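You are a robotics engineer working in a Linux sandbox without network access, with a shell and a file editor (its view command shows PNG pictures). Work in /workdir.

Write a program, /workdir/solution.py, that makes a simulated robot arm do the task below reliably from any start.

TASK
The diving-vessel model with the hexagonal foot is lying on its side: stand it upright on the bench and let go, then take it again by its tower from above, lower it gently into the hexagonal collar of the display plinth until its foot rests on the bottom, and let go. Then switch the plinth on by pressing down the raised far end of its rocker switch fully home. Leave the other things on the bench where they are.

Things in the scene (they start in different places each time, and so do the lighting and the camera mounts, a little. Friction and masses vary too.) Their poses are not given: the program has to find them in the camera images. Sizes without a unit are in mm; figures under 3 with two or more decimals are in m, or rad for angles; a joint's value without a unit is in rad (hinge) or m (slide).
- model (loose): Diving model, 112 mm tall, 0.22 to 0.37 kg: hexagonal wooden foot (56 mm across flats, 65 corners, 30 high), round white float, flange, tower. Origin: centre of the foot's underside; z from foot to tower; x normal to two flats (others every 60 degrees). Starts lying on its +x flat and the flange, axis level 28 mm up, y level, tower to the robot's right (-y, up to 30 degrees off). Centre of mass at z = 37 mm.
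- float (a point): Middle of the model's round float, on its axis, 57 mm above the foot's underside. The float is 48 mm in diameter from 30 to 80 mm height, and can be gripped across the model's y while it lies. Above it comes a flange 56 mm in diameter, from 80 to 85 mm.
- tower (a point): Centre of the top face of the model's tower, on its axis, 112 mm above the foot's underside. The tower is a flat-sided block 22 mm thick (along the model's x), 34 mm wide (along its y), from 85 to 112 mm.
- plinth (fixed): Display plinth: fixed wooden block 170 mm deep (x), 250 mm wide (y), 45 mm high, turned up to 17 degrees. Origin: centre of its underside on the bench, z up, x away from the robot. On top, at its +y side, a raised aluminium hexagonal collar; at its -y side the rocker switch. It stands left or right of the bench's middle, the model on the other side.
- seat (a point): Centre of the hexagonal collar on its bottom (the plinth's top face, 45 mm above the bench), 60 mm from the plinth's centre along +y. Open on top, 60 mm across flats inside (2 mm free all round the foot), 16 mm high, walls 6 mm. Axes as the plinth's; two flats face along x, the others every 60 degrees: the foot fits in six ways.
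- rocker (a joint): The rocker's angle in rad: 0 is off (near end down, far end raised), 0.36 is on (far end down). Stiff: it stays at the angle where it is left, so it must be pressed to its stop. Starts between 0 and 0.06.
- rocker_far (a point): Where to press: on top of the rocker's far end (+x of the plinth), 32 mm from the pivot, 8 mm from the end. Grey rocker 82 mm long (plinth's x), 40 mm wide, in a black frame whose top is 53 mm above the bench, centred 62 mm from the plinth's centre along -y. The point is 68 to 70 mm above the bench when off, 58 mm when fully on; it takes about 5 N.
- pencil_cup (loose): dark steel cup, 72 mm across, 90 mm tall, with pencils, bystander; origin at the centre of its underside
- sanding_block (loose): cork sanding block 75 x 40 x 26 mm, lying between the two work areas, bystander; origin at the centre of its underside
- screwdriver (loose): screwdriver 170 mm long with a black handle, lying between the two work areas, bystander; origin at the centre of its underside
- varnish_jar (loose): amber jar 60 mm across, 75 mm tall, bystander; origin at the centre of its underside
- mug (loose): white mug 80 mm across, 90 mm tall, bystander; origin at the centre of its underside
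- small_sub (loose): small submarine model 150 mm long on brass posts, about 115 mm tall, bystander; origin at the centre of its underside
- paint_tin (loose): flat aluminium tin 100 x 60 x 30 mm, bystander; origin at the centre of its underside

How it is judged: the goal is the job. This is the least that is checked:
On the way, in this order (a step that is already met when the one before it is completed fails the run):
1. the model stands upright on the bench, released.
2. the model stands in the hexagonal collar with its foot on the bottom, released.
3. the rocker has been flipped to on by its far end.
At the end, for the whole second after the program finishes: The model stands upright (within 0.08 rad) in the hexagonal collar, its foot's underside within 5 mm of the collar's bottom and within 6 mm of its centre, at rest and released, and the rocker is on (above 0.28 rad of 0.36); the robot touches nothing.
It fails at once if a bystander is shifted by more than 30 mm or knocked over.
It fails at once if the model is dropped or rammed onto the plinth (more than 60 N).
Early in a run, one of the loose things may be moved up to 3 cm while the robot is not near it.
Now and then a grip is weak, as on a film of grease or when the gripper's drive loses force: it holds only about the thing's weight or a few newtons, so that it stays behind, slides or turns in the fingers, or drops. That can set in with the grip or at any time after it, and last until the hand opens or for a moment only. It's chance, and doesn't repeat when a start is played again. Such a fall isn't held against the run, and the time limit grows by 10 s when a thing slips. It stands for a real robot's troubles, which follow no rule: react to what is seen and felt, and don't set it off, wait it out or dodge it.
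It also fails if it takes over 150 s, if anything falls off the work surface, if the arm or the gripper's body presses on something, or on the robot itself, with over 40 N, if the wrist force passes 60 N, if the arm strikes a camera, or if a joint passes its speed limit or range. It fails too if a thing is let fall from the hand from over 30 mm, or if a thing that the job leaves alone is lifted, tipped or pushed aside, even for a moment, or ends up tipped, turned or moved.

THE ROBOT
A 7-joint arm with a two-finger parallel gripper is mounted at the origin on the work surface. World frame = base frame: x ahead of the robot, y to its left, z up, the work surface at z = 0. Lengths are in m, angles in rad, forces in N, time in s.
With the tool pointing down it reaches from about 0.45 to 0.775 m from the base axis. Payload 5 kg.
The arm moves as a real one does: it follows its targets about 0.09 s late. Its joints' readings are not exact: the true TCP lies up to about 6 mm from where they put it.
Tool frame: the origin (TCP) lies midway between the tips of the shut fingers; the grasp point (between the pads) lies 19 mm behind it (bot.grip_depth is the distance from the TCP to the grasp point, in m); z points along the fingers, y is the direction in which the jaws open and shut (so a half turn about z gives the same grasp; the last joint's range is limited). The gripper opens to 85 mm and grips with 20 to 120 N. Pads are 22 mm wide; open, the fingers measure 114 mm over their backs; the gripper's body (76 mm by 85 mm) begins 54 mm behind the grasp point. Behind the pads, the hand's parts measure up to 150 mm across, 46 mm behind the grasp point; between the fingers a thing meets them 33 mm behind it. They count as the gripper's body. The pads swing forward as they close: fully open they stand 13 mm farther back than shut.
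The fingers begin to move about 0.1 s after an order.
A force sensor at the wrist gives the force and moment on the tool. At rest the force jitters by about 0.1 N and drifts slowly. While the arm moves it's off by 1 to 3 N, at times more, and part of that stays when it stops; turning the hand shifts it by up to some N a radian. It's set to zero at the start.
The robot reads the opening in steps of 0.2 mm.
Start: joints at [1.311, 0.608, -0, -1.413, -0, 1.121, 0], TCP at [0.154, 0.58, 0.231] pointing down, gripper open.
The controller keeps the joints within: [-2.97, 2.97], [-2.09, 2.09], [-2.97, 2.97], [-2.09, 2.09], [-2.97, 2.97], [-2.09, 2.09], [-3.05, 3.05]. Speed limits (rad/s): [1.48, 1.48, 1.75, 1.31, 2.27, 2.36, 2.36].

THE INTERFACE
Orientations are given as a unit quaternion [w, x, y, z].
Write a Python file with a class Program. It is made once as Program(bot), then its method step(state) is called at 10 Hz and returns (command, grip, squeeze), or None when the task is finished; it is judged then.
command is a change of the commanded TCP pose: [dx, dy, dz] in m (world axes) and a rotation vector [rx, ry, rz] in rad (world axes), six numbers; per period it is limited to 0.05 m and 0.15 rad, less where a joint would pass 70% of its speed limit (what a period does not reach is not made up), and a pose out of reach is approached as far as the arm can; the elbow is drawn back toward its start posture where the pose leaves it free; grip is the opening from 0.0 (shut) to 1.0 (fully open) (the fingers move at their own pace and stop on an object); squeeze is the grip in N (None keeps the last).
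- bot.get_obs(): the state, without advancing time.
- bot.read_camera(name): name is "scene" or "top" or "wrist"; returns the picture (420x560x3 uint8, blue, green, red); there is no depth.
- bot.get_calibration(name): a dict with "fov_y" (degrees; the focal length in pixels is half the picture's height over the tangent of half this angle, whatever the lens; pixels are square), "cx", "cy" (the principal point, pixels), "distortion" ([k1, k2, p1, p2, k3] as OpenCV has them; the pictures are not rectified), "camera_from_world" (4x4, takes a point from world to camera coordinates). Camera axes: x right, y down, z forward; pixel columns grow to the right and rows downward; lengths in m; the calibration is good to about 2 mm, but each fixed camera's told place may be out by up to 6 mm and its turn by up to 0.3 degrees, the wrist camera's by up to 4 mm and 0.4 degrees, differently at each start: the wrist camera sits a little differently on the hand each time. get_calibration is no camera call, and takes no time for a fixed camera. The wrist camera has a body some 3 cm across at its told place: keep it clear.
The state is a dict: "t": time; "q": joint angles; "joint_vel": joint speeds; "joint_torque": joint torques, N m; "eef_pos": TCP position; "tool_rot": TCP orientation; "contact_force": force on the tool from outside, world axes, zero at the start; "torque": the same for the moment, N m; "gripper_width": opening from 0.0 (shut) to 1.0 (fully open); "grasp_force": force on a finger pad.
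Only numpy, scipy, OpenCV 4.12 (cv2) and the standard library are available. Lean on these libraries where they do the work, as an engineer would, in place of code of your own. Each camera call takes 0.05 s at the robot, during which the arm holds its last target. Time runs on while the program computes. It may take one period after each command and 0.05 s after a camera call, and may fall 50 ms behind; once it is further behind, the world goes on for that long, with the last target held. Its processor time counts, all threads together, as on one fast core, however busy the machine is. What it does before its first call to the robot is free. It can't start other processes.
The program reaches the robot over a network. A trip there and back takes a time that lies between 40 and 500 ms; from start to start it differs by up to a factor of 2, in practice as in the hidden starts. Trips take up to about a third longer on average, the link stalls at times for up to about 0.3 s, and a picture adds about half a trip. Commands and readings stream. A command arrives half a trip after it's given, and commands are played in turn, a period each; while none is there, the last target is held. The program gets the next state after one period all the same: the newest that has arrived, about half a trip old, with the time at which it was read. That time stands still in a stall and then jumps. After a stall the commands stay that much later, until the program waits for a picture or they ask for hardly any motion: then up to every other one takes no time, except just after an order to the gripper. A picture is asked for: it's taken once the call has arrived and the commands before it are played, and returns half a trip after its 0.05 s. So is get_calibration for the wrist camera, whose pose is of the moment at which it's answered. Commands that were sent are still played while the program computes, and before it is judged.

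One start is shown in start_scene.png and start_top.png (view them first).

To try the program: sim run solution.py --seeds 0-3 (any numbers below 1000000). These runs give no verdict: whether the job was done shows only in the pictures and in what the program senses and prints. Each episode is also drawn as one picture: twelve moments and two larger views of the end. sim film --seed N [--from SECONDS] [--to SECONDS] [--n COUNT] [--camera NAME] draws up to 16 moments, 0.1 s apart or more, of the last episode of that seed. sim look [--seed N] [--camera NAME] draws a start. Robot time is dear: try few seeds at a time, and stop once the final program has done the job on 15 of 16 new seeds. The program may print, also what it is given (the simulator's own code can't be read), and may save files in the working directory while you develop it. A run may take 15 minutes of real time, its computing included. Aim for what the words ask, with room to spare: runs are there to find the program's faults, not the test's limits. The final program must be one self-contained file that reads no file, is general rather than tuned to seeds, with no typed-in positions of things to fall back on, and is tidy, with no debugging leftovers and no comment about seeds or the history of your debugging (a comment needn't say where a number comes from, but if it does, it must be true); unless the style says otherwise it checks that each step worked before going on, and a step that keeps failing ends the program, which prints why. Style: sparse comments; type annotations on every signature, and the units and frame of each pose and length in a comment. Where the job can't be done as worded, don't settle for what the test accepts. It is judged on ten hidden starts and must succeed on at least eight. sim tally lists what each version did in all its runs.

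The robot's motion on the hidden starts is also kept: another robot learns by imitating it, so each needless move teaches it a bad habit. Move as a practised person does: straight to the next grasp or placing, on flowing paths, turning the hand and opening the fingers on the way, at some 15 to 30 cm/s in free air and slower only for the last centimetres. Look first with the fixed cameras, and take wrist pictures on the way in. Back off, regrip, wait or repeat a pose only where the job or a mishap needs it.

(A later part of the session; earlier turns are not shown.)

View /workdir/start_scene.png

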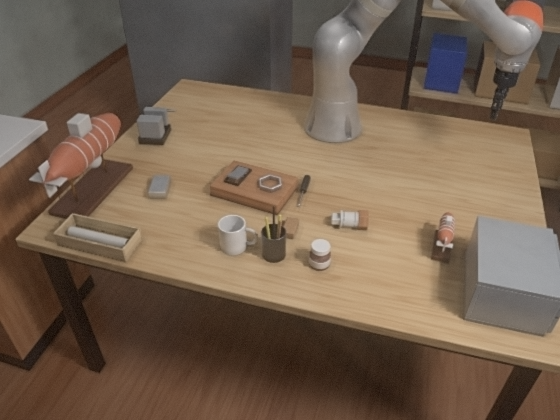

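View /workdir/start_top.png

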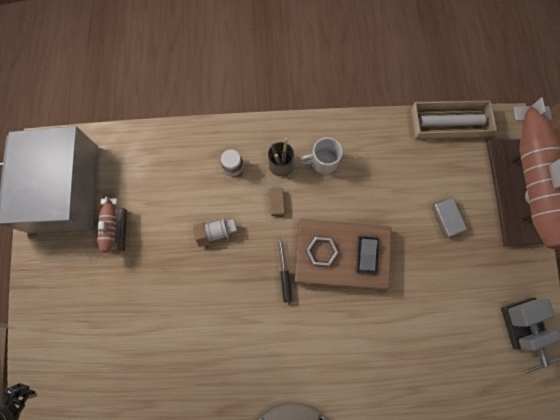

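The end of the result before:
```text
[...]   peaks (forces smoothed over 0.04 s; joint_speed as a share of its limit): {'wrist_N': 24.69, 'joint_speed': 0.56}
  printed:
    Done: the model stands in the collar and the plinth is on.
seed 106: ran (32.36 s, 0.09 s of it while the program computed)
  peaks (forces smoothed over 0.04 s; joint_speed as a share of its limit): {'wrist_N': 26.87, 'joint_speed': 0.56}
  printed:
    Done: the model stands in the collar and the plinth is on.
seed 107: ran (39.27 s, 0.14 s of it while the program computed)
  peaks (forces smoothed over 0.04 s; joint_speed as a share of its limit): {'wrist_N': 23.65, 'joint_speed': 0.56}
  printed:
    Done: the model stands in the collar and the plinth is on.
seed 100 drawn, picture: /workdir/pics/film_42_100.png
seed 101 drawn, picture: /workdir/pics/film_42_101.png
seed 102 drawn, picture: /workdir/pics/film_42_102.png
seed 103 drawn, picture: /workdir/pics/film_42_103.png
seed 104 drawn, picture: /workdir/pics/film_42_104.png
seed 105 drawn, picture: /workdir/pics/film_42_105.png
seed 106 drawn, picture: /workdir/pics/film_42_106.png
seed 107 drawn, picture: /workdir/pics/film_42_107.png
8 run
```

```bash
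cd /workdir; cat > mo.py <<'E'
import cv2,numpy as np,glob,sys
o=[]
for s in range(int(sys.argv[1]),int(sys.argv[2])):
    i=cv2.imread(sorted(glob.glob(f'pics/film_*_{s}.png'))[-1])
    f=lambda a:cv2.resize(a[70:170,40:280],(600,250),interpolation=2)
    o.append(np.hstack([f(i[:225,:300]),f(i[450:675,900:]),cv2.resize(i[675:,:600],(333,250)),cv2.resize(i[755:1005,700:1100],(400,250))]))
cv2.imwrite('pics/o.png',np.vstack(o))
E
python3 mo.py 100 108
```

View /workdir/pics/o.png

View /workdir/pics/film_42_103.png

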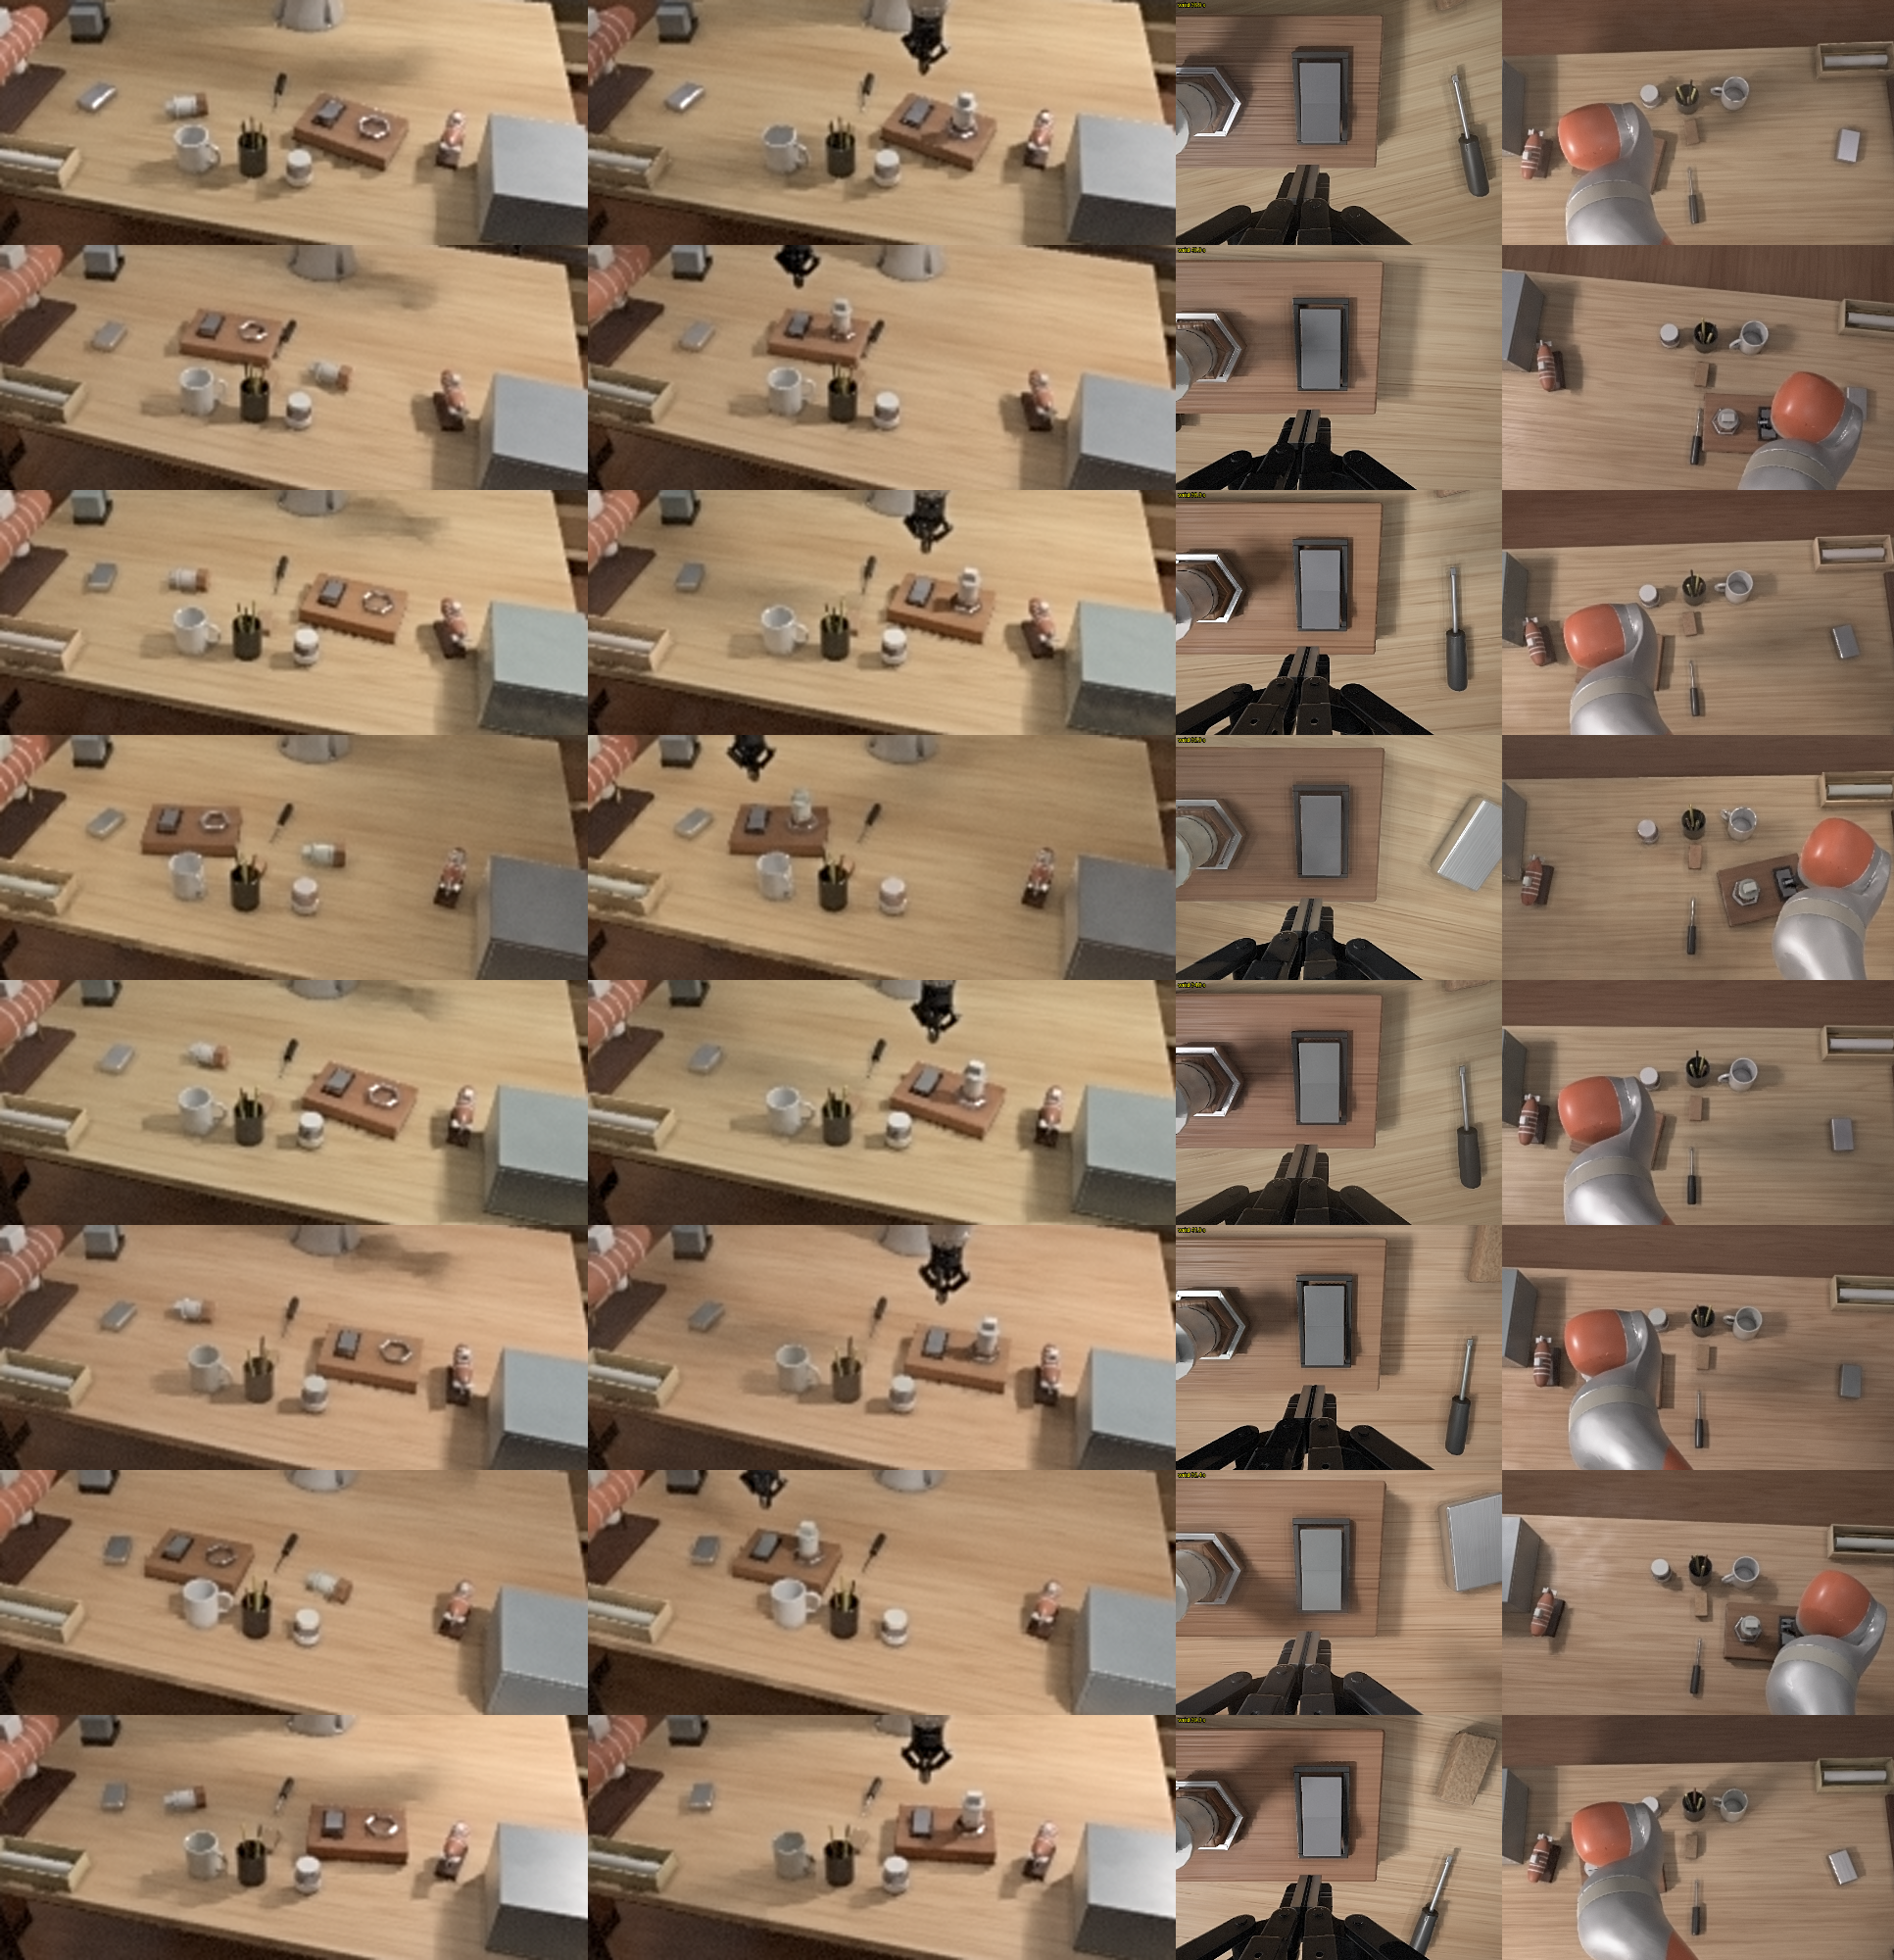

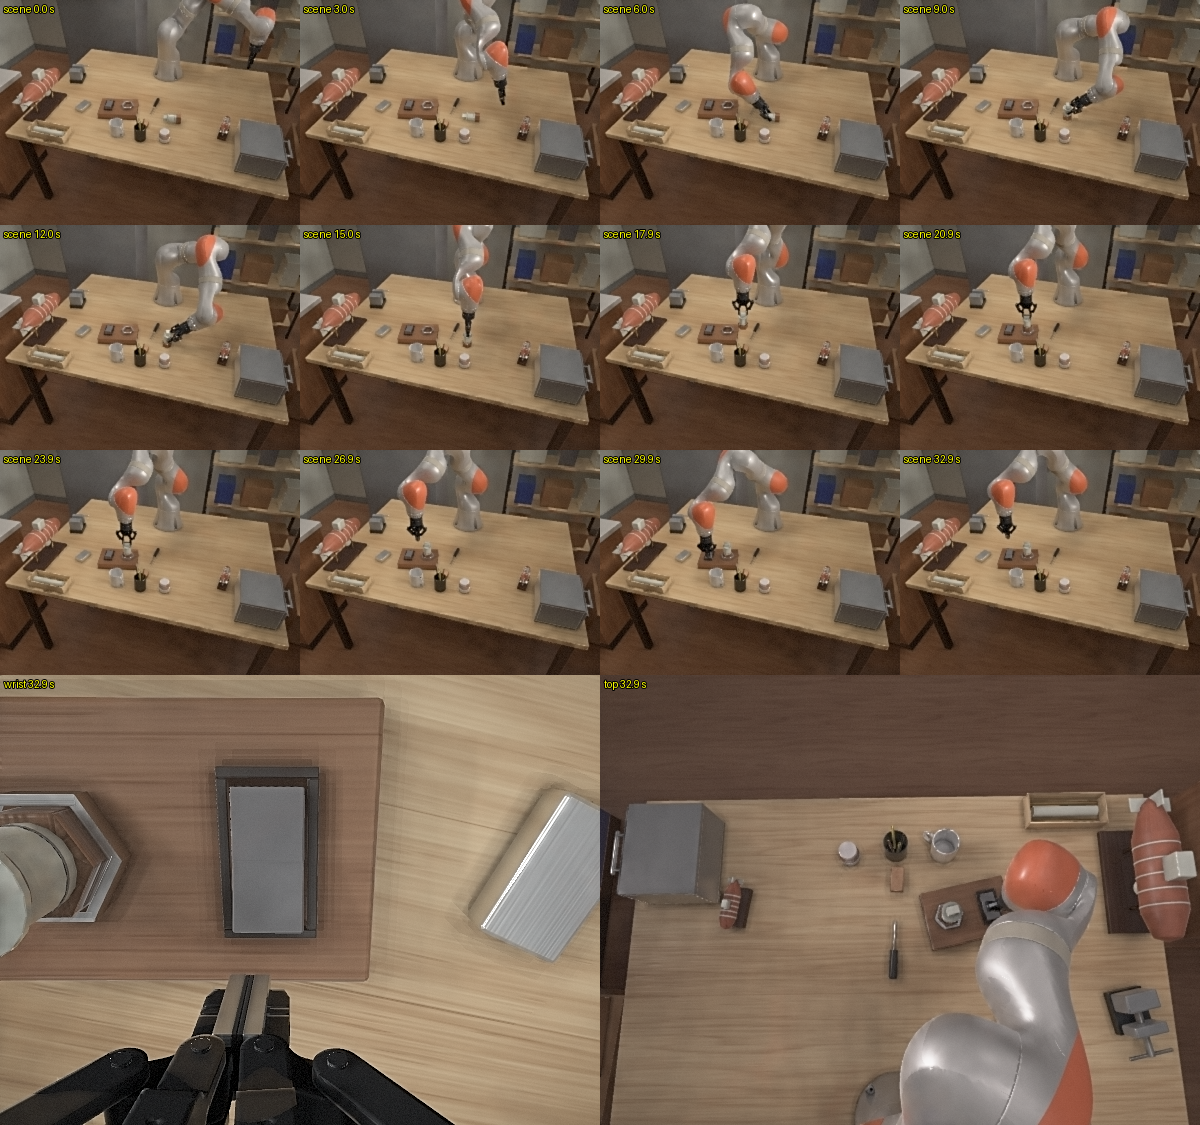

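```bash
cd /workdir; sim run solution.py --seeds 108-115 | grep -v drawn; python3 mo.py 108 116
```

View /workdir/pics/o.png

```text
seed 108: ran (36.38 s, 0.09 s of it while the program computed)
  peaks (forces smoothed over 0.04 s; joint_speed as a share of its limit): {'wrist_N': 27.13, 'joint_speed': 0.57}
  printed:
    Done: the model stands in the collar and the plinth is on.
seed 109: ran (39.1 s, 0.08 s of it while the program computed)
  peaks (forces smoothed over 0.04 s; joint_speed as a share of its limit): {'wrist_N': 25.77, 'joint_speed': 0.56}
  printed:
    Done: the model stands in the collar and the plinth is on.
seed 110: ran (34.29 s, 0.09 s of it while the program computed)
  peaks (forces smoothed over 0.04 s; joint_speed as a share of its limit): {'wrist_N': 38.75, 'joint_speed': 0.56}
  printed:
    Done: the model stands in the collar and the plinth is on.
seed 111: ran (47.34 s, 0.2 s of it while the program computed)
  peaks (forces smoothed over 0.04 s; joint_speed as a share of its limit): {'wrist_N': 35.62, 'joint_speed': 0.56}
  printed:
    At 9.9 s: the model slipped out of the fingers.
    Done: the model stands in the collar and the plinth is on.
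seed 112: ran (39.79 s, 0.15 s of it while the program computed)
  peaks (forces smoothed over 0.04 s; joint_speed as a share of its limit): {'wrist_N': 26.19, 'joint_speed': 0.57}
  printed:
    Done: the model stands in the collar and the plinth is on.
seed 113: ran (39.96 s, 0.17 s of it while the program computed)
  peaks (forces smoothed over 0.04 s; joint_speed as a share of its limit): {'wrist_N': 27.19, 'joint_speed': 0.57}
  printed:
    Done: the model stands in the collar and the plinth is on.
seed 114: ran (34.89 s, 0.08 s of it while the program computed)
  peaks (forces smoothed over 0.04 s; joint_speed as a share of its limit): {'wrist_N': 30.73, 'joint_speed': 0.56}
  printed:
    Done: the model stands in the collar and the plinth is on.
seed 115: ran (33.35 s, 0.15 s of it while the program computed)
  peaks (forces smoothed over 0.04 s; joint_speed as a share of its limit): {'wrist_N': 44.87, 'joint_speed': 0.56}
  printed:
    Done: the model stands in the collar and the plinth is on.
8 run
```

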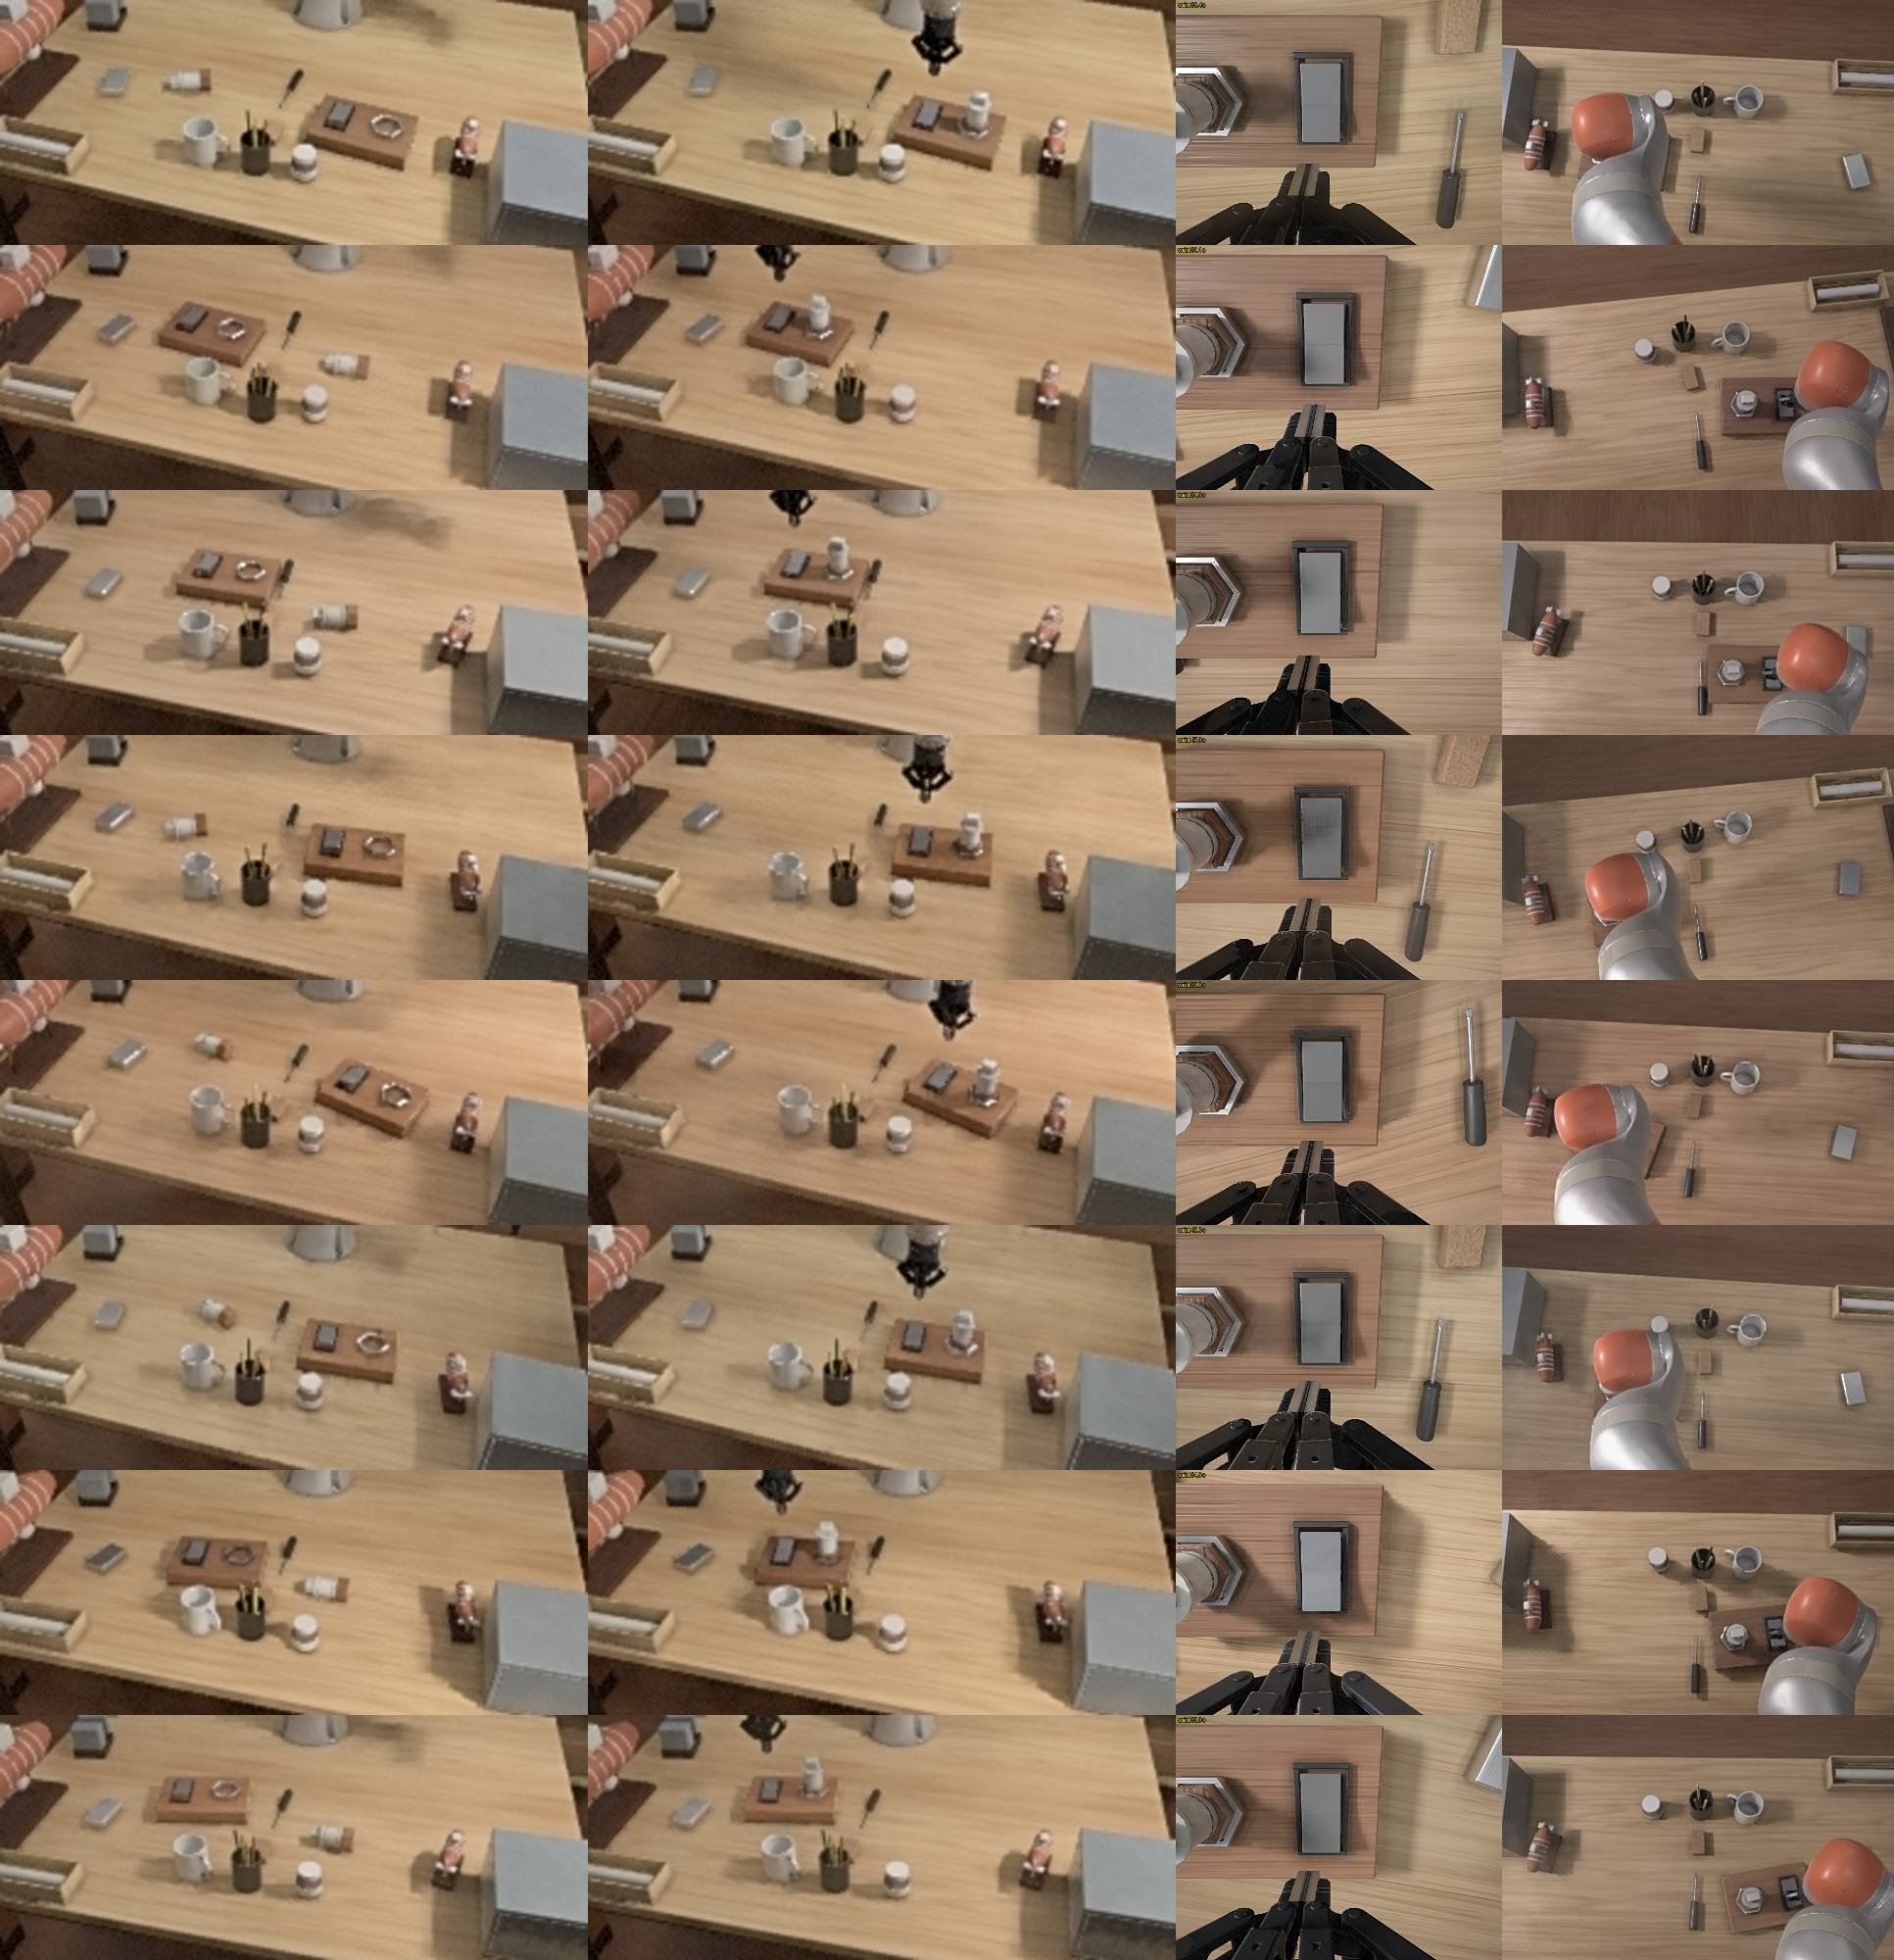

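```bash
cd /workdir; sim run dev.py --seeds 115 | grep -v look; python3 - <<'E'
import pickle,glob,os,numpy as np
L=pickle.load(open(max(glob.glob('d/r*.pkl'),key=os.path.getmtime),'rb'))['log']
print([(round(s['t'],1),round(float(np.linalg.norm(s['contact_force'])))) for s,_,_ in L if np.linalg.norm(s['contact_force'])>14])
E
sim tally | tail -30; grep -n -i 'seed\|pickle\|open(' solution.py
```

```text
seed 115: ran (33.4 s, 0.2 s of it while the program computed)
  peaks (forces smoothed over 0.04 s; joint_speed as a share of its limit): {'wrist_N': 44.87, 'joint_speed': 0.56}
  printed:
        find_nearby q0.77 [0.5844 0.2231 0.029 ] [-0.094 -0.996 -0.   ] -0.094 
        find_in_hand q0.71 [0.5759 0.1452 0.0236] [ 0.002 -0.023  1.   ] 0.309 [44.8173 -0.3102 22.3895]
        feel True went 1.9 mm in 1.3s, F -2.5->2.0
        find_nearby q0.77 [0.5744 0.1452 0.0022] [ 0.008 -0.001  1.   ] 0.294 
        find_in_hand q0.77 [ 0.461  -0.0689  0.0954] [-0.006  0.021  1.   ] -1.397 [-0.1061  0.5863 89.5175]
        find_plinth q0.95 [ 0.4873 -0.2095  0.002 ] [-0.001  0.     1.   ] 1.757 
        feel False went 3.9 mm in 2.4s, F -3.1->-2.5
        feel True went 1.3 mm in 1.4s, F -2.2->5.9
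        find_nearby q0.72 [ 0.4762 -0.1506  0.0475] [-0.003  0.007  1.   ] -1.345 
        feel True went 1.0 mm in 1.3s, F 5.5->16.1
        rocker 0.3 [0.35, 0.35, 0.38, 0.4, 0.44, 0.52, 0.58]
    Done: the model stands in the collar and the plinth is on.
    file r580_172
seed 115 drawn, picture: /workdir/pics/film_51_115.png
1 run
[(24.8, 15), (24.9, 26), (24.9, 29), (25.0, 36), (25.1, 41), (25.3, 42), (29.8, 16), (30.0, 22), (30.0, 26), (30.1, 27), (30.2, 27), (30.4, 18)]
versions 1-7: 22 runs
version 8, f_B.py: 1 runs, on seeds 12; peak wrist force 42 N, highest fall 55 mm, largest shift of a thing to be left alone 54 mm
version 9, f_D.py: 1 runs, on seeds 13; peak wrist force 48 N, highest fall 13 mm, largest shift of a thing to be left alone 0 mm
version 10, f_S.py: 1 runs, on seeds 14; peak wrist force 61 N, highest fall 0 mm, largest shift of a thing to be left alone 0 mm
version 11, f_C.py: 2 runs, on seeds 15-16; peak wrist force 61 N, highest fall 50 mm, largest shift of a thing to be left alone 20 mm
version 12, f_E.py: 1 runs, on seeds 17; peak wrist force 22 N, highest fall 0 mm, largest shift of a thing to be left alone 0 mm
version 13, f_C.py: 2 runs, on seeds 15-16; peak wrist force 27 N, highest fall 66 mm, largest shift of a thing to be left alone 0 mm
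version 14, f_E.py: 1 runs, on seeds 17; peak wrist force 24 N, highest fall 0 mm, largest shift of a thing to be left alone 0 mm
version 15, f_W.py: 1 runs, on seeds 18; peak wrist force 29 N, highest fall 0 mm, largest shift of a thing to be left alone 0 mm
version 16, f_R.py: 1 runs, on seeds 15; peak wrist force 26 N, highest fall 0 mm, largest shift of a thing to be left alone 0 mm
version 17, f_G.py: 1 runs, on seeds 19; peak wrist force 32 N, highest fall 11 mm, largest shift of a thing to be left alone 0 mm
version 18, solution.py as it stands: 16 runs, on seeds 100-115; peak wrist force 45 N, highest fall 0 mm, largest shift of a thing to be left alone 0 mm
version 19, dev.py: 1 runs, on seeds 115; peak wrist force 45 N, highest fall 0 mm, largest shift of a thing to be left alone 0 mm
```

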